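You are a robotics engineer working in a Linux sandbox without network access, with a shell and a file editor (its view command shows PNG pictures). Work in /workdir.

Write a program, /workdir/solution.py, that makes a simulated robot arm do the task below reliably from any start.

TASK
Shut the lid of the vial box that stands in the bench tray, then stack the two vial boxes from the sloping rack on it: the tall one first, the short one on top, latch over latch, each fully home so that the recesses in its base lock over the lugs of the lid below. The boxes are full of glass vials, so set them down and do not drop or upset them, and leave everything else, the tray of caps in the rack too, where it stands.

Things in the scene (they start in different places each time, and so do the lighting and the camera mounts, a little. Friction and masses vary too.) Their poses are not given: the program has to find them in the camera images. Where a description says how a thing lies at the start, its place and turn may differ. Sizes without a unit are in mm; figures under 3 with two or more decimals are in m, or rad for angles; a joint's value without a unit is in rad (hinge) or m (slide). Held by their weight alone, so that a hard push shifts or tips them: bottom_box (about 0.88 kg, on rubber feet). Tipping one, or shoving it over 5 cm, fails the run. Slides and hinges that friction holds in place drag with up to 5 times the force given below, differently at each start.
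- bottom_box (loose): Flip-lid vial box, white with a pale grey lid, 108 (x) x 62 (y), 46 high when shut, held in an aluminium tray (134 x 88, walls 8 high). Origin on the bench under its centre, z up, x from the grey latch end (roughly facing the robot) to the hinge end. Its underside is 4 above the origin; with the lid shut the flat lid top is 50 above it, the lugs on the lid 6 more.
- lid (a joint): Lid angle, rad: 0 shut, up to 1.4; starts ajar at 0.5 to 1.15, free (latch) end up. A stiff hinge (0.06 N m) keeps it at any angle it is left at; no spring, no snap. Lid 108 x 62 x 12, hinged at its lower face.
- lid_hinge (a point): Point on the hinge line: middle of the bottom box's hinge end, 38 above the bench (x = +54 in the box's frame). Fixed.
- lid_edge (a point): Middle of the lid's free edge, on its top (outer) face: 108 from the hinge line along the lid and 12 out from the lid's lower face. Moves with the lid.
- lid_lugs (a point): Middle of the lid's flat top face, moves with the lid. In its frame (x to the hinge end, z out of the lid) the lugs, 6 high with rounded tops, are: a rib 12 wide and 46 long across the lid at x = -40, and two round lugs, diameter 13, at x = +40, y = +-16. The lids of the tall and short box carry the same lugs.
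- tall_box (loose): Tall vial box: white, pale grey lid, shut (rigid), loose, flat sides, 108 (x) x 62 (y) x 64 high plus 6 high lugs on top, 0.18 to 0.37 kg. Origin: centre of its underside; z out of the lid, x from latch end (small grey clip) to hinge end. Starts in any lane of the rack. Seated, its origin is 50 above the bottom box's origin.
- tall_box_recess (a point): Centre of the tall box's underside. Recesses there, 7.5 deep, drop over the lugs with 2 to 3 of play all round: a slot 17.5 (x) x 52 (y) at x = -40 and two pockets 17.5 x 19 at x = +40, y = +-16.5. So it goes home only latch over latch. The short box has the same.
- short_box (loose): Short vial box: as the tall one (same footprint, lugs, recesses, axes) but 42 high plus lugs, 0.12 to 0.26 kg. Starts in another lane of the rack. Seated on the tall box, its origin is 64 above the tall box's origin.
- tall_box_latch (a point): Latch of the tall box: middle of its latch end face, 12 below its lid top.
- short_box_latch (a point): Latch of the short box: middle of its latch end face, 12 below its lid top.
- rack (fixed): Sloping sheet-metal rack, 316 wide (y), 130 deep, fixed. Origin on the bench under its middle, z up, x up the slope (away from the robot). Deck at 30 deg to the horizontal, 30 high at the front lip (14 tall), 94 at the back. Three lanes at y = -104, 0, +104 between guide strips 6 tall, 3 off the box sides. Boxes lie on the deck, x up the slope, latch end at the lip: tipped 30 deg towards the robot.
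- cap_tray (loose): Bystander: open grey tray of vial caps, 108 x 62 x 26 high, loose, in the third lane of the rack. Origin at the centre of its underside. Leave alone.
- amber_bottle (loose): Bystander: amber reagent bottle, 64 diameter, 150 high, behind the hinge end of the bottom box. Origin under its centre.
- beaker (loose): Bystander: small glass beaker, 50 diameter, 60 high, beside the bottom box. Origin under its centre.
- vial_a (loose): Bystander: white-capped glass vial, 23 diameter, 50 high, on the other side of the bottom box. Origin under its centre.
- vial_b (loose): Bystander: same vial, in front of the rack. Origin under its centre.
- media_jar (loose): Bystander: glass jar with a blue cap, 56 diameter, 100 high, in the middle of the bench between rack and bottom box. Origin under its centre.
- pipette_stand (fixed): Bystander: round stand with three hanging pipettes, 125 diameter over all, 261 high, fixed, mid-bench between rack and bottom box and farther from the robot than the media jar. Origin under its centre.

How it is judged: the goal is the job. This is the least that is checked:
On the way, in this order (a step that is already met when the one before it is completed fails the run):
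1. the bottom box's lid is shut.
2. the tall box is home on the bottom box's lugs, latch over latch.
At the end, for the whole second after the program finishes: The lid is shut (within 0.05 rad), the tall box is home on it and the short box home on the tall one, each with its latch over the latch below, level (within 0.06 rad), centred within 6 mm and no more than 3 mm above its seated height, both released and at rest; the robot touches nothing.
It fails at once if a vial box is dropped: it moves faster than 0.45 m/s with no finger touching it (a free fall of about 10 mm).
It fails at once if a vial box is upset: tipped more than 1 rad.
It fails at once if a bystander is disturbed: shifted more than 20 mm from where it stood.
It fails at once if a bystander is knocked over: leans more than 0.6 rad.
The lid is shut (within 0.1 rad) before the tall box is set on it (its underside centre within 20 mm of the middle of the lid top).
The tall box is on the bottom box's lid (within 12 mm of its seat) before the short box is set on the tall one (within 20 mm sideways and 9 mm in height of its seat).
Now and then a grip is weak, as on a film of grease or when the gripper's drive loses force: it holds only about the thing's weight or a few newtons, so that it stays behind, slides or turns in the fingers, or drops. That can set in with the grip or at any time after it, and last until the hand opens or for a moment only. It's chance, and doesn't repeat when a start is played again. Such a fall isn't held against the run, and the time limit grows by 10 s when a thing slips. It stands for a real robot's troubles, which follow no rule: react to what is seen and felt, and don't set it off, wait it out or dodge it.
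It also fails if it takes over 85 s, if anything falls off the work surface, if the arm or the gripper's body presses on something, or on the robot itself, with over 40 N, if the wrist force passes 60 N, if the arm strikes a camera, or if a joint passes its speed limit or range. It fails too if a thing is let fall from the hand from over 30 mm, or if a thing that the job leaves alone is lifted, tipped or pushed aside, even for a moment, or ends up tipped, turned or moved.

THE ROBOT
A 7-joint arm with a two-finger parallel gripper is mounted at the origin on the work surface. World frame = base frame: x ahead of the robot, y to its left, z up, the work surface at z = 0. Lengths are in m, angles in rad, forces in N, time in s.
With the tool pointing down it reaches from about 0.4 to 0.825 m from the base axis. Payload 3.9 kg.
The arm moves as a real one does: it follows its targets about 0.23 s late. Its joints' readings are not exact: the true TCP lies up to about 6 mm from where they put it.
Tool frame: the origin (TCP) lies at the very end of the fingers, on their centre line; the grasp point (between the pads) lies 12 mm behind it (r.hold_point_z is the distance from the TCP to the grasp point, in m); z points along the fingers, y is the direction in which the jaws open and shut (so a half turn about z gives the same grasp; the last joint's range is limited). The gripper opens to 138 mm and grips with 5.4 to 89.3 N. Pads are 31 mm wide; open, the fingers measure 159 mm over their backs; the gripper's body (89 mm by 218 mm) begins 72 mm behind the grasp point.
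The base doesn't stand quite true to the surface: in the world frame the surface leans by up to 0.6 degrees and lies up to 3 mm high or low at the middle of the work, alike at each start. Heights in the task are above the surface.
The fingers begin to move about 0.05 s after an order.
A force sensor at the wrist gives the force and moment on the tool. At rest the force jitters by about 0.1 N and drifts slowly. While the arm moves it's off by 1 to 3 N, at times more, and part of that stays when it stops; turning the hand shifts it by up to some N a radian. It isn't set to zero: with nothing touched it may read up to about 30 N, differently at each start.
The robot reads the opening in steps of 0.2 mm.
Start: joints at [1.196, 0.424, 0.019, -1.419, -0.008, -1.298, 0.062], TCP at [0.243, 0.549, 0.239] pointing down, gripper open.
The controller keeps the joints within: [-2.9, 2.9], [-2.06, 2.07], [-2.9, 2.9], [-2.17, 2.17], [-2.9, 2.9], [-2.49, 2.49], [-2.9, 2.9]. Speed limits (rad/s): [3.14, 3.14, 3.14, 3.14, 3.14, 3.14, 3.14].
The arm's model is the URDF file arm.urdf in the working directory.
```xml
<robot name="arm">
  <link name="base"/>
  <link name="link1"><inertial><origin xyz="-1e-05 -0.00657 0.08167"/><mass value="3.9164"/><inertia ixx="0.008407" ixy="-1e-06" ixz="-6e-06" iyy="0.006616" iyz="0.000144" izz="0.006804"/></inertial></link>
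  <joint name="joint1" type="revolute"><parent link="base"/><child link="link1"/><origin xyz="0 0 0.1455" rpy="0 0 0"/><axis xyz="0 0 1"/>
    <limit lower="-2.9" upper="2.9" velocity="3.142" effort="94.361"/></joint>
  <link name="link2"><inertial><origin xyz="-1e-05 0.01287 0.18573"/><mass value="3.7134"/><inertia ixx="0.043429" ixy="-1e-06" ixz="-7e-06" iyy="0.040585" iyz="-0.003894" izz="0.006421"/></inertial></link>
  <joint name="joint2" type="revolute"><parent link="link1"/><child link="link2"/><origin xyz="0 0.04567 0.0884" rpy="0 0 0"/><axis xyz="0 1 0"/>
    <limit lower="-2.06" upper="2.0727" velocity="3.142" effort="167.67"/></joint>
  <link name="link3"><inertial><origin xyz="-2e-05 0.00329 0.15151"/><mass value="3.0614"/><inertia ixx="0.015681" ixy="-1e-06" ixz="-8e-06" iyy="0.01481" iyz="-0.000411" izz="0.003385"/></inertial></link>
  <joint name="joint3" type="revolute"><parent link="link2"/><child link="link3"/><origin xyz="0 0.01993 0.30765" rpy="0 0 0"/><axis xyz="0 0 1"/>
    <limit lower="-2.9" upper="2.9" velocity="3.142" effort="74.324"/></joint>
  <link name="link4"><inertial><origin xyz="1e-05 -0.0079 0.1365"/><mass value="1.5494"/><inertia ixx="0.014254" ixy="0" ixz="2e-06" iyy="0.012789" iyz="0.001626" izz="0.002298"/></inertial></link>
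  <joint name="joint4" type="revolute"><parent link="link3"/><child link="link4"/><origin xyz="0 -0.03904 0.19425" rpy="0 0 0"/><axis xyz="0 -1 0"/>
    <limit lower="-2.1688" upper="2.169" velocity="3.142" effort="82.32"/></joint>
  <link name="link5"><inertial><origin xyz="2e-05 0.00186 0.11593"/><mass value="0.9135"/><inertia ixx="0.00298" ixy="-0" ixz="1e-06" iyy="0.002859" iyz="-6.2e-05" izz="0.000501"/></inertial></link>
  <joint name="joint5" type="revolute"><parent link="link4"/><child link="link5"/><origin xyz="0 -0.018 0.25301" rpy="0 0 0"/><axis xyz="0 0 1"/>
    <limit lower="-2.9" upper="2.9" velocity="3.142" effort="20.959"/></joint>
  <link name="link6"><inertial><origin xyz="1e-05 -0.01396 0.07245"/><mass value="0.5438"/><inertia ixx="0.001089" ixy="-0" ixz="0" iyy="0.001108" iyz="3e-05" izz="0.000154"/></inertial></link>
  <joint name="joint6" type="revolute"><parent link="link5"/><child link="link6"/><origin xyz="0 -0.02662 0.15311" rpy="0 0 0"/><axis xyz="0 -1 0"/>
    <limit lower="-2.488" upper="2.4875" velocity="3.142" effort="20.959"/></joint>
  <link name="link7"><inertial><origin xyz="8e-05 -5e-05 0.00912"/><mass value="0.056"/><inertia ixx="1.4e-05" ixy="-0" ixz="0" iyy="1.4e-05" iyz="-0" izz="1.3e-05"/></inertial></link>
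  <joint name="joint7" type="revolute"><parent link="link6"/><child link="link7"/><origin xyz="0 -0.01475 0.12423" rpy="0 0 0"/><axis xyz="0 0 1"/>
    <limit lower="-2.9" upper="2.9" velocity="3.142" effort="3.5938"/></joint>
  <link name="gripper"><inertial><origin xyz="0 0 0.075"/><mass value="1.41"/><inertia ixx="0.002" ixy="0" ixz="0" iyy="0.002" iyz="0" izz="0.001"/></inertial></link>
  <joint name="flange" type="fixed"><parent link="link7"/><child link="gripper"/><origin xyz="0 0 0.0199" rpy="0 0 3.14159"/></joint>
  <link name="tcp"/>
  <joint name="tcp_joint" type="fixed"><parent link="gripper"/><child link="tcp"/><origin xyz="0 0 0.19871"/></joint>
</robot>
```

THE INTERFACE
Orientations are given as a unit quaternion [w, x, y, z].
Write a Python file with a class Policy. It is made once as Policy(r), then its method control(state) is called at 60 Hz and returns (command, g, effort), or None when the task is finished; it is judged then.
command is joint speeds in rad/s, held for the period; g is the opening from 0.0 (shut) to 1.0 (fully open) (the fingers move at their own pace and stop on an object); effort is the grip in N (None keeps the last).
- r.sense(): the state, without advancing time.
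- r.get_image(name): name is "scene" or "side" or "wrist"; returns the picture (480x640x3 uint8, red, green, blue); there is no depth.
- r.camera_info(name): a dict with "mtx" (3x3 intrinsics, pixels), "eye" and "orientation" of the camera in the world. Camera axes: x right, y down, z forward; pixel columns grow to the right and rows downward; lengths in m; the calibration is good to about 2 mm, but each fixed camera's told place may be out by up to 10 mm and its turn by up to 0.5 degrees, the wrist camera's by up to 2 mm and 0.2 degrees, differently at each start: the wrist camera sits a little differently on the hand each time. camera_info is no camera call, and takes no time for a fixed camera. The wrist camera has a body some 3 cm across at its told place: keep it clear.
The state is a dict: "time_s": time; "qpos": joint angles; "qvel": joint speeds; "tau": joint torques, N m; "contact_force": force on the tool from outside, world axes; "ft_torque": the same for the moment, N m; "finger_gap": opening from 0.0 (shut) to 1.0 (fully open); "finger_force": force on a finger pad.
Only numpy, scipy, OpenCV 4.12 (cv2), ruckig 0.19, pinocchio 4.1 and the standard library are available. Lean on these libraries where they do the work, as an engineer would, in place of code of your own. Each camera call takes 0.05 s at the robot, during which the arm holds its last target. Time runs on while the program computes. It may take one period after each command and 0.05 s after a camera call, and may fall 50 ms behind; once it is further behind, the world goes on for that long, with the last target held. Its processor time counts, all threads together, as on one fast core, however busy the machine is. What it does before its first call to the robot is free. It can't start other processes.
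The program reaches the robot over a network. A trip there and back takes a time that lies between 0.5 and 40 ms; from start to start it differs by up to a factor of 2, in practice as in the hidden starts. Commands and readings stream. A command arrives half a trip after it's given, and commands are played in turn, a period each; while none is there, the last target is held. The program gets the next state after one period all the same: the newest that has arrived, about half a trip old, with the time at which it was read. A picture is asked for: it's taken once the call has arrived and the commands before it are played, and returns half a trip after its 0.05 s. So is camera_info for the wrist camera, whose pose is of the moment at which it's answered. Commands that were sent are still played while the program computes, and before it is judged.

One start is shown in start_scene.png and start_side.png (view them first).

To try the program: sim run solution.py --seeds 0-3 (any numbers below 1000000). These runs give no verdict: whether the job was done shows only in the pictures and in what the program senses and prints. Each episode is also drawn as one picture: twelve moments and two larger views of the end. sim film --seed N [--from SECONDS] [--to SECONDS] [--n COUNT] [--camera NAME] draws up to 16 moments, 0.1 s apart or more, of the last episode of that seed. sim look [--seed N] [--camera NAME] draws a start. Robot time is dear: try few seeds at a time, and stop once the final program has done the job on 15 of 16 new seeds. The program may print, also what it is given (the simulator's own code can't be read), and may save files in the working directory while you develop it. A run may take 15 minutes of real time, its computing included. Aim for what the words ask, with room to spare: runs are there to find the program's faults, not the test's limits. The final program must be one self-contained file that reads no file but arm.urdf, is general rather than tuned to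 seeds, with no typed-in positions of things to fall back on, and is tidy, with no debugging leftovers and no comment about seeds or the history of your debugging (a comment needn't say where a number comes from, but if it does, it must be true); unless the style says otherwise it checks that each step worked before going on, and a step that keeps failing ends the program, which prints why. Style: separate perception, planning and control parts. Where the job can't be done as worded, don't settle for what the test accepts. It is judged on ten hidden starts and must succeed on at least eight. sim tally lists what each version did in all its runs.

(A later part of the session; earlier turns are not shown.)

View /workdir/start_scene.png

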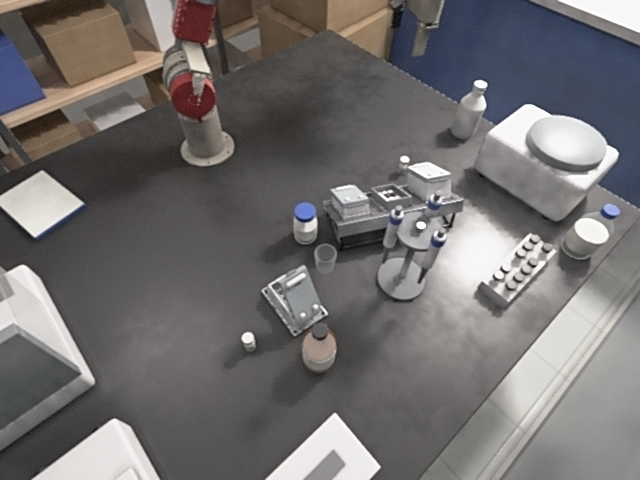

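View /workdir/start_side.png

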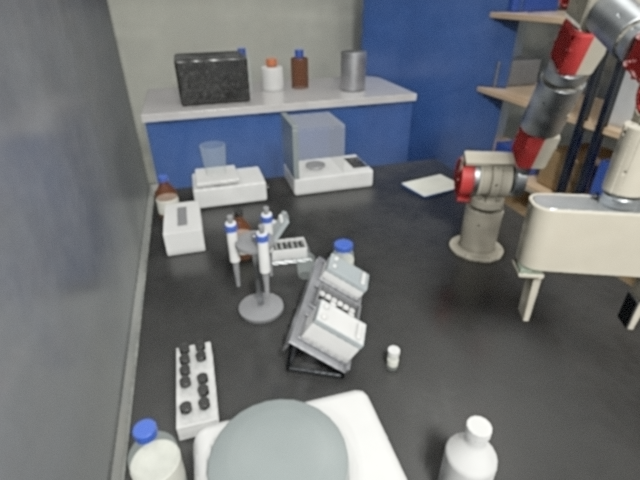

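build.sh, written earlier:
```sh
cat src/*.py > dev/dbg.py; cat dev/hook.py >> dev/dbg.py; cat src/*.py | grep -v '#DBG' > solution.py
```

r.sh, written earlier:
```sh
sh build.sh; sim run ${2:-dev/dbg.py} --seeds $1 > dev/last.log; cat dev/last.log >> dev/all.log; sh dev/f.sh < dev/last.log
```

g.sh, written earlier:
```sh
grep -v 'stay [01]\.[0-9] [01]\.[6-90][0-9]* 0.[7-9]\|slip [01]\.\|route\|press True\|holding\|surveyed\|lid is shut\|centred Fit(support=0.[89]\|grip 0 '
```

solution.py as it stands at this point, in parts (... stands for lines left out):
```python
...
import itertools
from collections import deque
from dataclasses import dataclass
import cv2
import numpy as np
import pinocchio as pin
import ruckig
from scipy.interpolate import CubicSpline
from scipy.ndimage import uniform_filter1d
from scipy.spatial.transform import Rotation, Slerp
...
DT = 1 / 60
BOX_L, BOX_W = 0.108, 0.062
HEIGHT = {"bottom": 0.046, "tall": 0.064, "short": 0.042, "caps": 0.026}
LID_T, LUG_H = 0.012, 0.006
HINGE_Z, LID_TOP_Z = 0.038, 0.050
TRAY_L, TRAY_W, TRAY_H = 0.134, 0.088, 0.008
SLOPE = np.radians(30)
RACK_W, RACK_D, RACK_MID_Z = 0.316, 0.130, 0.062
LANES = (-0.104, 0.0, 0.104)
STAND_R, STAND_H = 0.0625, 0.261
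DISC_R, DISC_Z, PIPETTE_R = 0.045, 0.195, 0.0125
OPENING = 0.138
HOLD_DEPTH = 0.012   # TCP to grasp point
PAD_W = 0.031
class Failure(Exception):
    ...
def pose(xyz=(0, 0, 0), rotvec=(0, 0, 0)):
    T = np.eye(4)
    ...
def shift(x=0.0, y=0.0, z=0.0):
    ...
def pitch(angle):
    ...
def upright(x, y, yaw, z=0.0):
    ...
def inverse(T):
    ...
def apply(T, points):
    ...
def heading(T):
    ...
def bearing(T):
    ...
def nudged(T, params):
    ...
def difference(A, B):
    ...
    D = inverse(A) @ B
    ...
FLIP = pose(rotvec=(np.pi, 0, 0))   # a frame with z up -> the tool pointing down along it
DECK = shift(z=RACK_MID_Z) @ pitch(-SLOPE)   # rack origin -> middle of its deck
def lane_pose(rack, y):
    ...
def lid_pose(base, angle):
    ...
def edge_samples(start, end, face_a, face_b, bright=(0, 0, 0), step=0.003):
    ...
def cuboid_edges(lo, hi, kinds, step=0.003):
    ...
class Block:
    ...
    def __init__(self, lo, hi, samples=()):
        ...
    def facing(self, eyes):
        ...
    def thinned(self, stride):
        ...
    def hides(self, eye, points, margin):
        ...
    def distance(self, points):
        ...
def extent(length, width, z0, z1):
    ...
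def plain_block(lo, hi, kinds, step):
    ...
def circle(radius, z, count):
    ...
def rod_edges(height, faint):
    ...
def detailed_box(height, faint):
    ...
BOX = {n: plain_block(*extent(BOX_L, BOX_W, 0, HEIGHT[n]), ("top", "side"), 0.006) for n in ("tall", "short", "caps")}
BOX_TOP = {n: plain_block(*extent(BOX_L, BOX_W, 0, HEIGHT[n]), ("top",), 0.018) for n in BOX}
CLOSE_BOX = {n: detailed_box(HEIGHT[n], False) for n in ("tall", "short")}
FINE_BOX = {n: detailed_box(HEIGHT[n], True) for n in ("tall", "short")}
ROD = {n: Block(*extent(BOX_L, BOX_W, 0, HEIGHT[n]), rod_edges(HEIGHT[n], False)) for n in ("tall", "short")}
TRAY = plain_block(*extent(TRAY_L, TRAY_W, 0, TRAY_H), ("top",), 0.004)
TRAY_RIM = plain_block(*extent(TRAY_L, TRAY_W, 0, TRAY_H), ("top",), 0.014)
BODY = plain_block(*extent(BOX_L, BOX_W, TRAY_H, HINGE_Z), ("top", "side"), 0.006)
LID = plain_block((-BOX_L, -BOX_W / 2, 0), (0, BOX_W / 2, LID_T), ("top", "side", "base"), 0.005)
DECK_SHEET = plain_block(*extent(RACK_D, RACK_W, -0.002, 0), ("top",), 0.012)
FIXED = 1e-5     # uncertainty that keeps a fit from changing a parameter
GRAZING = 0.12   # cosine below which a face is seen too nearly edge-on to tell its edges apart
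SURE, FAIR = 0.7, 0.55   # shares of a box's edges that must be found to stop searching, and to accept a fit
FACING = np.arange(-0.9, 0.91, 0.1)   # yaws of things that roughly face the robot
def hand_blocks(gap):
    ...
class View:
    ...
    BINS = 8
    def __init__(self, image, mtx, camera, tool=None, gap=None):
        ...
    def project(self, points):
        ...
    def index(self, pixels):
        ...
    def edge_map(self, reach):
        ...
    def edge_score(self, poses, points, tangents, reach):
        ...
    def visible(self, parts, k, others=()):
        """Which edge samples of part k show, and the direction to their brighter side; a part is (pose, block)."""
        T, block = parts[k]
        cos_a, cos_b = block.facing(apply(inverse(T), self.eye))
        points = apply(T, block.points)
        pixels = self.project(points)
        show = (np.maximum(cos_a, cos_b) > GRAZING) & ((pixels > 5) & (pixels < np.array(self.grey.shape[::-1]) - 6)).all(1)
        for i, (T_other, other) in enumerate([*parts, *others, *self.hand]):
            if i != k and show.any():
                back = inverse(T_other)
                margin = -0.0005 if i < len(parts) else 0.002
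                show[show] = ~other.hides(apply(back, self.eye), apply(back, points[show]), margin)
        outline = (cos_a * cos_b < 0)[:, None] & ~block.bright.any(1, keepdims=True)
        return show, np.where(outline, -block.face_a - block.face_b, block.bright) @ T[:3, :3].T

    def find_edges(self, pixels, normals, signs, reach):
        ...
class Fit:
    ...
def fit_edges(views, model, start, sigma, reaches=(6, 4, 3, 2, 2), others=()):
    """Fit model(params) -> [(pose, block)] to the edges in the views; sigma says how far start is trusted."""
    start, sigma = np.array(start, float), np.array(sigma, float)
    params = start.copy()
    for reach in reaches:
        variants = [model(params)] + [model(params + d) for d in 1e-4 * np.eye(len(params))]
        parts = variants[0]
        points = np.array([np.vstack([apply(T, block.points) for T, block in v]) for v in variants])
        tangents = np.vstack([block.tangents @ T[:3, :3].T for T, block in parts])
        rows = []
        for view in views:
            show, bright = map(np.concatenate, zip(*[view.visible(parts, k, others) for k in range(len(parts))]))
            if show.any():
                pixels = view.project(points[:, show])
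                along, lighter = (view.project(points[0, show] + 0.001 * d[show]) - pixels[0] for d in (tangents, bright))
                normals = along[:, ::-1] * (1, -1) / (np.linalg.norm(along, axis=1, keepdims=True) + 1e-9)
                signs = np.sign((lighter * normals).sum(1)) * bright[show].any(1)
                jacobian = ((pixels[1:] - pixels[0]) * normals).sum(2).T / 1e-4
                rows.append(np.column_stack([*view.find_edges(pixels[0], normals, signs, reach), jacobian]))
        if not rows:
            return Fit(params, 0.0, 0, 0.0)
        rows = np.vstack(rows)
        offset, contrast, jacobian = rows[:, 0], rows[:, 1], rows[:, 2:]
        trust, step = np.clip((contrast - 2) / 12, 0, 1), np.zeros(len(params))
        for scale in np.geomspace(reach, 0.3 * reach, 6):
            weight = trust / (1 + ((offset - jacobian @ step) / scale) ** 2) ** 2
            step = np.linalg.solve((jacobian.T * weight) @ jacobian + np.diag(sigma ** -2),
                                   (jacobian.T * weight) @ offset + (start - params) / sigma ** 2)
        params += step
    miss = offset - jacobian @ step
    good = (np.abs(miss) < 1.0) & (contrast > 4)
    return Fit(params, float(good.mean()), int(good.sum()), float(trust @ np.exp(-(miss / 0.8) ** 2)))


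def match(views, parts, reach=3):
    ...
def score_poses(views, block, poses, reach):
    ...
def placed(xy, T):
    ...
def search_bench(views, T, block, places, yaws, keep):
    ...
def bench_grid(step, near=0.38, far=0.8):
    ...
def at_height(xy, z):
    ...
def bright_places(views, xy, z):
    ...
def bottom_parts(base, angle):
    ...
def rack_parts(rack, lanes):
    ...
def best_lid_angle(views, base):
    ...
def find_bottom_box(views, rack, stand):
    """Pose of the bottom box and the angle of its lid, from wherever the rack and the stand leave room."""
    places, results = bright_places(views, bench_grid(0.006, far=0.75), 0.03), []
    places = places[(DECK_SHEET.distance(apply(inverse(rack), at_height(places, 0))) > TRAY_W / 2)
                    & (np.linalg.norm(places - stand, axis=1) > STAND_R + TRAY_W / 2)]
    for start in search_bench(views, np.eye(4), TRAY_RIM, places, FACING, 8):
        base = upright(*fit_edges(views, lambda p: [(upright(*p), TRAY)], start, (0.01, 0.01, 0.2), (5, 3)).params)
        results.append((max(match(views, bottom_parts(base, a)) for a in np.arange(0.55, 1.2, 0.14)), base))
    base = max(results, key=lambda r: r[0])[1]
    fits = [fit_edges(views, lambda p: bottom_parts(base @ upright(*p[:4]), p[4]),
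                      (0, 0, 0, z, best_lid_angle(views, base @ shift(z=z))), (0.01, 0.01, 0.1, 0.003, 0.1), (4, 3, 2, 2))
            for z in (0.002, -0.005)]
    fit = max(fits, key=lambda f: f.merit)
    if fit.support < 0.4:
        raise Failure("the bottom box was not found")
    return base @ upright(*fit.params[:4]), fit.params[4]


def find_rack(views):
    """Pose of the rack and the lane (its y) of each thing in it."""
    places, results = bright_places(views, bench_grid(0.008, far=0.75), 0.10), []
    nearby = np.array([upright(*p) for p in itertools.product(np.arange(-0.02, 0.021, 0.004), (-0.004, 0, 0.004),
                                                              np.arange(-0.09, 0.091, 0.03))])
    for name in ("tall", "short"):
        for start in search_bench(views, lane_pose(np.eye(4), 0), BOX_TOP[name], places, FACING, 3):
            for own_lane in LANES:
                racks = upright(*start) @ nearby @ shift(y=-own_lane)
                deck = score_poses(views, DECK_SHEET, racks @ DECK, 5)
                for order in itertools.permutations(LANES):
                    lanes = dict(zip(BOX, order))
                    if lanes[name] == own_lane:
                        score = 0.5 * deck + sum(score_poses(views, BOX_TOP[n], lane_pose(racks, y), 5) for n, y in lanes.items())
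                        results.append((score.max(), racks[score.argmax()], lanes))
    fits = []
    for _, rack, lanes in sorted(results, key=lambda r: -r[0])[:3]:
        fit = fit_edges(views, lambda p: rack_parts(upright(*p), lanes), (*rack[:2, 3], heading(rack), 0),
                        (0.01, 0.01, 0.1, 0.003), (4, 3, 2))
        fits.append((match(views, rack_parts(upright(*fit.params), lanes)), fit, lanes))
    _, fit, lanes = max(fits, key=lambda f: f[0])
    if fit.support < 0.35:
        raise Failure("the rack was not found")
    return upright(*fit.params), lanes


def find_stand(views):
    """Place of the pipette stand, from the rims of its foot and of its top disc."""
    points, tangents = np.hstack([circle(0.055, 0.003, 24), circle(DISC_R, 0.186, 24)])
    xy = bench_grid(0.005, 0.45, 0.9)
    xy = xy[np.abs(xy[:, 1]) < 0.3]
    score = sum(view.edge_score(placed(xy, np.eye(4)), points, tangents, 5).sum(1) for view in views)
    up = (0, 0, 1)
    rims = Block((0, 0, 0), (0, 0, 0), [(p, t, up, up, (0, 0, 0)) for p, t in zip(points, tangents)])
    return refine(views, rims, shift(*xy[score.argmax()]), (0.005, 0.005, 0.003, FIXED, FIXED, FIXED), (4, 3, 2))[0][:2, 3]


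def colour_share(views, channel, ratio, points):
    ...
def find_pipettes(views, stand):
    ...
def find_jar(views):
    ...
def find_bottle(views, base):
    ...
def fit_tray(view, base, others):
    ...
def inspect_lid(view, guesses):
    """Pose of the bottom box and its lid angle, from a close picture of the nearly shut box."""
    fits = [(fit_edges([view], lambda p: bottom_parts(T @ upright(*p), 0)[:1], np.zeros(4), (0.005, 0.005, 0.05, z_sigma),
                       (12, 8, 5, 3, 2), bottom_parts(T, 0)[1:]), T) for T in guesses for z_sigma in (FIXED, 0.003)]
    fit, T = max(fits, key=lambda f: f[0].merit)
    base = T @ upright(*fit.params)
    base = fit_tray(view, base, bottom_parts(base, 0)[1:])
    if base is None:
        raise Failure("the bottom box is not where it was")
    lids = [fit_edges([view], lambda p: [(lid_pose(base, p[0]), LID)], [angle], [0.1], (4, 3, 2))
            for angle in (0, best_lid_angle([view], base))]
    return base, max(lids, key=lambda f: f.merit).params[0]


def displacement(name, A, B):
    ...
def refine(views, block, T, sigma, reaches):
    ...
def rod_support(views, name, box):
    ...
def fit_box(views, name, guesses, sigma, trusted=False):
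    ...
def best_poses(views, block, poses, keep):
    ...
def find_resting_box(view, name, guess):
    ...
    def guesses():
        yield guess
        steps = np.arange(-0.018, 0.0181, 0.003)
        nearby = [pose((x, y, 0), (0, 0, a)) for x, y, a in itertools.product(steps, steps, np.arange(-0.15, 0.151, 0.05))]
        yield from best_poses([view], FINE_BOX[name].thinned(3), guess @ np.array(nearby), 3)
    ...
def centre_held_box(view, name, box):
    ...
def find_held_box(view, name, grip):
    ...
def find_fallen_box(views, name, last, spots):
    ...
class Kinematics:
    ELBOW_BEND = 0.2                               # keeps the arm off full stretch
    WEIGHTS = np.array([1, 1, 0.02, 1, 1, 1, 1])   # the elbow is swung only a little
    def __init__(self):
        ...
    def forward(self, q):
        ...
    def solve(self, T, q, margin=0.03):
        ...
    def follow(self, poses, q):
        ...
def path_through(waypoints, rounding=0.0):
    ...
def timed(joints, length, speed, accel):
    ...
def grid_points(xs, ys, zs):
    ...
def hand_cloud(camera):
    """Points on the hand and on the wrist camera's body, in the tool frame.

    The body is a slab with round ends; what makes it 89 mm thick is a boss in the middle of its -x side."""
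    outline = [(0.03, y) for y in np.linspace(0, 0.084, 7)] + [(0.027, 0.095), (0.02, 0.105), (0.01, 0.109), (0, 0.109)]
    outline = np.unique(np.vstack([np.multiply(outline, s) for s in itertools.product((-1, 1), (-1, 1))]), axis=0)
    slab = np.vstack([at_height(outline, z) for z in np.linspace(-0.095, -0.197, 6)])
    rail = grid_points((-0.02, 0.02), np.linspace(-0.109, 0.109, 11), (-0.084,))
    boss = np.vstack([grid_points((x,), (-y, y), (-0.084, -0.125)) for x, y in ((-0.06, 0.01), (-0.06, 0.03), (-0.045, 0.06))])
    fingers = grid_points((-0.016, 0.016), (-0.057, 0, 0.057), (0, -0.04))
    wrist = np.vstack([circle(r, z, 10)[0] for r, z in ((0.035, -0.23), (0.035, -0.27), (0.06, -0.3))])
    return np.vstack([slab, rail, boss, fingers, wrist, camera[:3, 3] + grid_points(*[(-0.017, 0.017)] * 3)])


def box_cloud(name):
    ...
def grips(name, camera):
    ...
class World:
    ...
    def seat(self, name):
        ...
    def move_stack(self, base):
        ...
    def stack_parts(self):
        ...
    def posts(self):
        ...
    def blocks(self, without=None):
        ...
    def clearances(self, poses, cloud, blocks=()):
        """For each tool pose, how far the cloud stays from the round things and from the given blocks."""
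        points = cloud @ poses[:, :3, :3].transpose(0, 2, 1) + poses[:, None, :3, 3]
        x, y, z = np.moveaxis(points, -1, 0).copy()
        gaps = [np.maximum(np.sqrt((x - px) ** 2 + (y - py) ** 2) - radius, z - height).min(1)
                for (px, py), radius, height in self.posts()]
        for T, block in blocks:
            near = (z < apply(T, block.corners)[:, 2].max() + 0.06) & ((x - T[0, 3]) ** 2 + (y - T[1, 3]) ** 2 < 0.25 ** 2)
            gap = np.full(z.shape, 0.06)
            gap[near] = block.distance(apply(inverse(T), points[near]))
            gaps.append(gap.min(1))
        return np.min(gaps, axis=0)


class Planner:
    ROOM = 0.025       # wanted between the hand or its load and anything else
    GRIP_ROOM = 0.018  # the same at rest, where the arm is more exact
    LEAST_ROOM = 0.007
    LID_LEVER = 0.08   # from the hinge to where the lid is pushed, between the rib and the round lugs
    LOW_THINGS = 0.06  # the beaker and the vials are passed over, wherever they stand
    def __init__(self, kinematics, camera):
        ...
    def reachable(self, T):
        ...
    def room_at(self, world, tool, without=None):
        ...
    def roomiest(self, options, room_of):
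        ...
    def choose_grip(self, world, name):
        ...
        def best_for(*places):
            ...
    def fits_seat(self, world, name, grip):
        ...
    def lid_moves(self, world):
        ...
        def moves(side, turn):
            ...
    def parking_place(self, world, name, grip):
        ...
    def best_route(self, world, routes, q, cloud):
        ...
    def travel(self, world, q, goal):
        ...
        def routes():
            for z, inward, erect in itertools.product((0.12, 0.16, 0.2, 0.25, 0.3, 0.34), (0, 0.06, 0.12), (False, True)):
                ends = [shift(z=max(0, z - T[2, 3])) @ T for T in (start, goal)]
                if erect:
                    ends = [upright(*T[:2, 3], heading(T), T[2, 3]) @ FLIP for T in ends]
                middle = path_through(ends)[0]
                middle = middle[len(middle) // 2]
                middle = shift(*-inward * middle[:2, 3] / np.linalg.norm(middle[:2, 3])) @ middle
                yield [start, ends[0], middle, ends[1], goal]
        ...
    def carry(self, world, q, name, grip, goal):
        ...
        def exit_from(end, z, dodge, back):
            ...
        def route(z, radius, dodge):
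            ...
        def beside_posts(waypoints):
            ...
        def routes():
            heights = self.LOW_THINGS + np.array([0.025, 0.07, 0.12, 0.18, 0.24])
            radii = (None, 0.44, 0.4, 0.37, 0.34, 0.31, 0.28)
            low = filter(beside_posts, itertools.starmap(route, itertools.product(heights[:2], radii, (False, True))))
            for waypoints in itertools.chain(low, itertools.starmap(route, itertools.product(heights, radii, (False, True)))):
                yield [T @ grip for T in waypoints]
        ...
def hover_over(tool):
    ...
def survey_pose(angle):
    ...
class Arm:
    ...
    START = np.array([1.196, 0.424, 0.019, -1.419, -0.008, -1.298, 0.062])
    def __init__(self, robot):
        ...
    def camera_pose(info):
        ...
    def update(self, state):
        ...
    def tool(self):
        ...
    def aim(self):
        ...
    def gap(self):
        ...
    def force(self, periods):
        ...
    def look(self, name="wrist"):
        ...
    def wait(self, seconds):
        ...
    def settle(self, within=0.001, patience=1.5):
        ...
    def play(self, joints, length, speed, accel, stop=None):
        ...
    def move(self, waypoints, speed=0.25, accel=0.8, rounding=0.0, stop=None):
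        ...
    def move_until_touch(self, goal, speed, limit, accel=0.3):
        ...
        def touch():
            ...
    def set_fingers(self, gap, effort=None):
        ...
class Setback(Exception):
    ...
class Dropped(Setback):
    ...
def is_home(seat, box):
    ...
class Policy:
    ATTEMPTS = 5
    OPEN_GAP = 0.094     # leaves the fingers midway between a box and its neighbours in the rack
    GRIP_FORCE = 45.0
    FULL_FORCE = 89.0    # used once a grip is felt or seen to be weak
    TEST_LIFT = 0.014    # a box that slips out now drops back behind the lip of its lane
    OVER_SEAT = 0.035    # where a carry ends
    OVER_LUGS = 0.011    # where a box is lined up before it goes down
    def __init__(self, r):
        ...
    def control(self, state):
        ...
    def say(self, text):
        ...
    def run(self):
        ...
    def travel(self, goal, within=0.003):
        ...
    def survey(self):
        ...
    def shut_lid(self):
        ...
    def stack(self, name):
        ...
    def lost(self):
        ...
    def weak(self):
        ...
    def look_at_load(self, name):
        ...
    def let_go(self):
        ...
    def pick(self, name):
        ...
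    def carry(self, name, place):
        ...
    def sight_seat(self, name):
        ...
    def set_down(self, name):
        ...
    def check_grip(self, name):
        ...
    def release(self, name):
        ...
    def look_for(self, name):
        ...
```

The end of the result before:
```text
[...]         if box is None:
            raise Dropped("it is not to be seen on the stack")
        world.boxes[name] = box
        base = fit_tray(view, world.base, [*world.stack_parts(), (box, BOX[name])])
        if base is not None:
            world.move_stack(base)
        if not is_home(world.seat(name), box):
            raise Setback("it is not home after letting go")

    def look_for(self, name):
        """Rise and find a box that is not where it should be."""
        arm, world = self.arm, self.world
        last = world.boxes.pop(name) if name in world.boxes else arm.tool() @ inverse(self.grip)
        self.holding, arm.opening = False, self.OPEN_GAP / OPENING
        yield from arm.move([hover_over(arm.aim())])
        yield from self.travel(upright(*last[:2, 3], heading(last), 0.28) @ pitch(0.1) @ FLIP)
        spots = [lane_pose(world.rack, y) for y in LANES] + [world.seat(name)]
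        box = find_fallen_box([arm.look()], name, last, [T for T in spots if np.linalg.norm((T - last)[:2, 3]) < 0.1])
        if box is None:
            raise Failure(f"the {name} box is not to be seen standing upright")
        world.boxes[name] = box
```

```bash
cd /workdir && python3 - <<'E'
import ast,re,collections
src=open('solution.py').read(); t=ast.parse(src)
words=collections.Counter(re.findall(r'[A-Za-z_]\w*',src))
defs=set()
for n in ast.walk(t):
    if isinstance(n,(ast.FunctionDef,ast.ClassDef)): defs.add(n.name)
    if isinstance(n,ast.Name) and isinstance(n.ctx,ast.Store): defs.add(n.id)
    if isinstance(n,ast.Attribute) and isinstance(n.ctx,ast.Store): defs.add(n.attr)
    if isinstance(n,ast.alias): defs.add(n.asname or n.name)
print('once:',[d for d in defs if words[d]<2])
for f in ast.walk(t):
    if isinstance(f,ast.FunctionDef):
        loads={n.id for n in ast.walk(f) if isinstance(n,ast.Name) and isinstance(n.ctx,ast.Load)}
        st={n.id for n in ast.walk(f) if isinstance(n,ast.Name) and isinstance(n.ctx,ast.Store)}|{a.arg for a in f.args.args}
        u=st-loads-{'_','self'}
        if u: print(f.name,u)
for i,l in enumerate(src.split('\n'),1):
    if len(l)>120: print(i,len(l))
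print(re.findall(r'\n{4,}',src), re.findall(r'(?i)seed|dbg|debug',src))
E
grep -n '"bottom"\|\.count\|LUG_H\|STAND_R\b' solution.py; grep -n DBG src/*.py | wc -l
```

```text
once: ['max_velocity', 'max_jerk', 'Policy', 'target_position', 'current_position']
293 124
345 122
453 122
474 130
495 123
544 122
603 123
735 127
802 123
906 122
945 126
[] []
26:HEIGHT = {"bottom": 0.046, "tall": 0.064, "short": 0.042, "caps": 0.026}
27:LID_T, LUG_H = 0.012, 0.006
33:STAND_R, STAND_H = 0.0625, 0.261
447:                    & (np.linalg.norm(places - stand, axis=1) > STAND_R + TRAY_W / 2)]
512:    places = circle(STAND_R - PIPETTE_R, 0, 90)[0][:, :2].reshape(3, 30, 2).transpose(1, 0, 2) + stand
539:    return nudged(base, fit.params) if fit.support > 0.6 and fit.count > 15 else None
754:        depth = -apply(inverse(grip), np.array([BOX_L / 2, 0, HEIGHT[name] + LUG_H]))[2]
19
```

```bash
cd /workdir && cp solution.py dev/before_tidy.py && python3 - <<'E'
import glob
def rep(a,b):
    n=0
    for f in glob.glob('src/*.py'):
        s=open(f).read()
        if a in s:
            n+=s.count(a); open(f,'w').write(s.replace(a,b))
    assert n==1,(n,a)
rep('{"bottom": 0.046, "tall"','{"tall"')
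rep('''        show = (np.maximum(cos_a, cos_b) > GRAZING) & ((pixels > 5) & (pixels < np.array(self.grey.shape[::-1]) - 6)).all(1)
''','''        in_picture = ((pixels > 5) & (pixels < np.array(self.grey.shape[::-1]) - 6)).all(1)
        show = in_picture & (np.maximum(cos_a, cos_b) > GRAZING)
''')
rep('''                along, lighter = (view.project(points[0, show] + 0.001 * d[show]) - pixels[0] for d in (tangents, bright))
''','''                along, lighter = (view.project(points[0, show] + 0.001 * d[show]) - pixels[0]
                                  for d in (tangents, bright))
''')
rep('''                      (0, 0, 0, z, best_lid_angle(views, base @ shift(z=z))), (0.01, 0.01, 0.1, 0.003, 0.1), (4, 3, 2, 2))
''','''                      (0, 0, 0, z, best_lid_angle(views, base @ shift(z=z))),
                      (0.01, 0.01, 0.1, 0.003, 0.1), (4, 3, 2, 2))
''')
rep('''                        score = 0.5 * deck + sum(score_poses(views, BOX_TOP[n], lane_pose(racks, y), 5) for n, y in lanes.items())
''','''                        score = 0.5 * deck + sum(score_poses(views, BOX_TOP[n], lane_pose(racks, y), 5)
                                                 for n, y in lanes.items())
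''')
rep('''    return refine(views, rims, shift(*xy[score.argmax()]), (0.005, 0.005, 0.003, FIXED, FIXED, FIXED), (4, 3, 2))[0][:2, 3]
''','''    stand, _ = refine(views, rims, shift(*xy[score.argmax()]), (0.005, 0.005, 0.003, FIXED, FIXED, FIXED), (4, 3, 2))
    return stand[:2, 3]
''')
rep('''    fits = [(fit_edges([view], lambda p: bottom_parts(T @ upright(*p), 0)[:1], np.zeros(4), (0.005, 0.005, 0.05, z_sigma),
                       (12, 8, 5, 3, 2), bottom_parts(T, 0)[1:]), T) for T in guesses for z_sigma in (FIXED, 0.003)]
''','''    fits = [(fit_edges([view], lambda p: [(T @ upright(*p), TRAY)], np.zeros(4), (0.005, 0.005, 0.05, z_sigma),
                       (12, 8, 5, 3, 2), bottom_parts(T, 0)[1:]), T) for T in guesses for z_sigma in (FIXED, 0.003)]
''')
rep('''        steps = np.arange(-0.018, 0.0181, 0.003)
        nearby = [pose((x, y, 0), (0, 0, a)) for x, y, a in itertools.product(steps, steps, np.arange(-0.15, 0.151, 0.05))]
''','''        steps, turns = np.arange(-0.018, 0.0181, 0.003), np.arange(-0.15, 0.151, 0.05)
        nearby = [upright(*p) for p in itertools.product(steps, steps, turns)]
''')
rep('''    boss = np.vstack([grid_points((x,), (-y, y), (-0.084, -0.125)) for x, y in ((-0.06, 0.01), (-0.06, 0.03), (-0.045, 0.06))])
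''','''    boss = np.vstack([grid_points((x,), (-y, y), (-0.084, -0.125))
                      for x, y in ((-0.06, 0.01), (-0.06, 0.03), (-0.045, 0.06))])
''')
rep('''            near = (z < apply(T, block.corners)[:, 2].max() + 0.06) & ((x - T[0, 3]) ** 2 + (y - T[1, 3]) ** 2 < 0.25 ** 2)
''','''            top = apply(T, block.corners)[:, 2].max()
            near = (z < top + 0.06) & ((x - T[0, 3]) ** 2 + (y - T[1, 3]) ** 2 < 0.25 ** 2)
''')
rep('''            for z, inward, erect in itertools.product((0.12, 0.16, 0.2, 0.25, 0.3, 0.34), (0, 0.06, 0.12), (False, True)):
''','''            heights = (0.12, 0.16, 0.2, 0.25, 0.3, 0.34)
            for z, inward, erect in itertools.product(heights, (0, 0.06, 0.12), (False, True)):
''')
rep('''            low = filter(beside_posts, itertools.starmap(route, itertools.product(heights[:2], radii, (False, True))))
            for waypoints in itertools.chain(low, itertools.starmap(route, itertools.product(heights, radii, (False, True)))):
''','''            low, any_height = (itertools.starmap(route, itertools.product(zs, radii, (False, True)))
                               for zs in (heights[:2], heights))
            for waypoints in itertools.chain(filter(beside_posts, low), any_height):
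''')
E
sh build.sh && python3 -m py_compile solution.py && awk 'length>120' solution.py; diff dev/before_tidy.py solution.py | grep -c '^[<>]'; md5sum solution.py; cat dev/r.sh dev/g.sh; sim --help 2>&1 | head -30
```

```text
37
2bba2e36a18b20fd8af63a86f85aeb73  solution.py
sh build.sh; sim run ${2:-dev/dbg.py} --seeds $1 > dev/last.log; cat dev/last.log >> dev/all.log; sh dev/f.sh < dev/last.log
grep -v 'stay [01]\.[0-9] [01]\.[6-90][0-9]* 0.[7-9]\|slip [01]\.\|route\|press True\|holding\|surveyed\|lid is shut\|centred Fit(support=0.[89]\|grip 0 '
usage: sim [-h] {run,look,film,tally} ...

positional arguments:
  {run,look,film,tally}

options:
  -h, --help            show this help message and exit
```

```bash
cd /workdir && sim run solution.py --seeds 100-107 2>&1 | tee dev/final1.log
```

```text
seed 100: ran (50.48 s, 1.2 s of it while the program computed)
  peaks (forces smoothed over 0.04 s; joint_speed as a share of its limit): {'wrist_N': 15.86, 'joint_speed': 0.39}
  printed:
      7.2 s  surveyed; the lid is open by 1.13 rad
     14.8 s  the lid is shut
     22.8 s  holding the tall box
     32.8 s  the tall box is home
     39.3 s  holding the short box
     49.1 s  the short box is home
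seed 101: ran (52.09 s, 1.42 s of it while the program computed)
  peaks (forces smoothed over 0.04 s; joint_speed as a share of its limit): {'wrist_N': 19.7, 'joint_speed': 0.42}
  printed:
      7.4 s  surveyed; the lid is open by 0.72 rad
     15.8 s  the lid is shut
     23.1 s  holding the tall box
     32.2 s  the tall box is home
     41.1 s  holding the short box
     50.7 s  the short box is home
seed 102: ran (49.61 s, 1.31 s of it while the program computed)
  peaks (forces smoothed over 0.04 s; joint_speed as a share of its limit): {'wrist_N': 20.61, 'joint_speed': 0.4}
  printed:
      7.4 s  surveyed; the lid is open by 0.94 rad
     14.6 s  the lid is shut
     21.0 s  holding the tall box
     30.1 s  the tall box is home
     38.6 s  holding the short box
     48.2 s  the short box is home
seed 103: ran (52.13 s, 1.43 s of it while the program computed)
  peaks (forces smoothed over 0.04 s; joint_speed as a share of its limit): {'wrist_N': 15.83, 'joint_speed': 0.39}
  printed:
      7.3 s  surveyed; the lid is open by 0.85 rad
     15.7 s  the lid is shut
     23.1 s  holding the tall box
     32.8 s  the tall box is home
     40.6 s  holding the short box
     50.8 s  the short box is home
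seed 104: ran (47.47 s, 1.38 s of it while the program computed)
  peaks (forces smoothed over 0.04 s; joint_speed as a share of its limit): {'wrist_N': 19.84, 'joint_speed': 0.38}
  printed:
      7.4 s  surveyed; the lid is open by 0.68 rad
     14.3 s  the lid is shut
     21.5 s  holding the tall box
     30.1 s  the tall box is home
     36.7 s  holding the short box
     46.1 s  the short box is home
seed 105: ran (51.28 s, 1.59 s of it while the program computed)
  peaks (forces smoothed over 0.04 s; joint_speed as a share of its limit): {'wrist_N': 19.35, 'joint_speed': 0.4}
  printed:
      7.5 s  surveyed; the lid is open by 0.89 rad
     14.9 s  the lid is shut
     22.2 s  holding the tall box
     32.3 s  the tall box is home
     39.8 s  holding the short box
     49.9 s  the short box is home
seed 106: ran (63.83 s, 1.66 s of it while the program computed)
  peaks (forces smoothed over 0.04 s; joint_speed as a share of its limit): {'wrist_N': 18.73, 'joint_speed': 0.41}
  printed:
      7.3 s  surveyed; the lid is open by 0.85 rad
     15.0 s  the lid is shut
     22.8 s  holding the tall box
     32.7 s  the tall box is home
     39.8 s  holding the short box
     49.2 s  short box: put down for a new grip, as this one leaves the hand no room at the stack
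     54.9 s  holding the short box
     62.5 s  the short box is home
seed 107: ran (48.85 s, 1.45 s of it while the program computed)
  peaks (forces smoothed over 0.04 s; joint_speed as a share of its limit): {'wrist_N': 15.47, 'joint_speed': 0.45}
  printed:
      7.3 s  surveyed; the lid is open by 0.94 rad
     14.5 s  the lid is shut
     20.8 s  holding the tall box
     30.4 s  the tall box is home
     37.1 s  holding the short box
     47.5 s  the short box is home
seed 100 drawn, picture: /workdir/pics/film_48_100.png
seed 101 drawn, picture: /workdir/pics/film_48_101.png
seed 102 drawn, picture: /workdir/pics/film_48_102.png
seed 103 drawn, picture: /workdir/pics/film_48_103.png
seed 104 drawn, picture: /workdir/pics/film_48_104.png
seed 105 drawn, picture: /workdir/pics/film_48_105.png
seed 106 drawn, picture: /workdir/pics/film_48_106.png
seed 107 drawn, picture: /workdir/pics/film_48_107.png
8 run
```

View /workdir/pics/film_48_106.png

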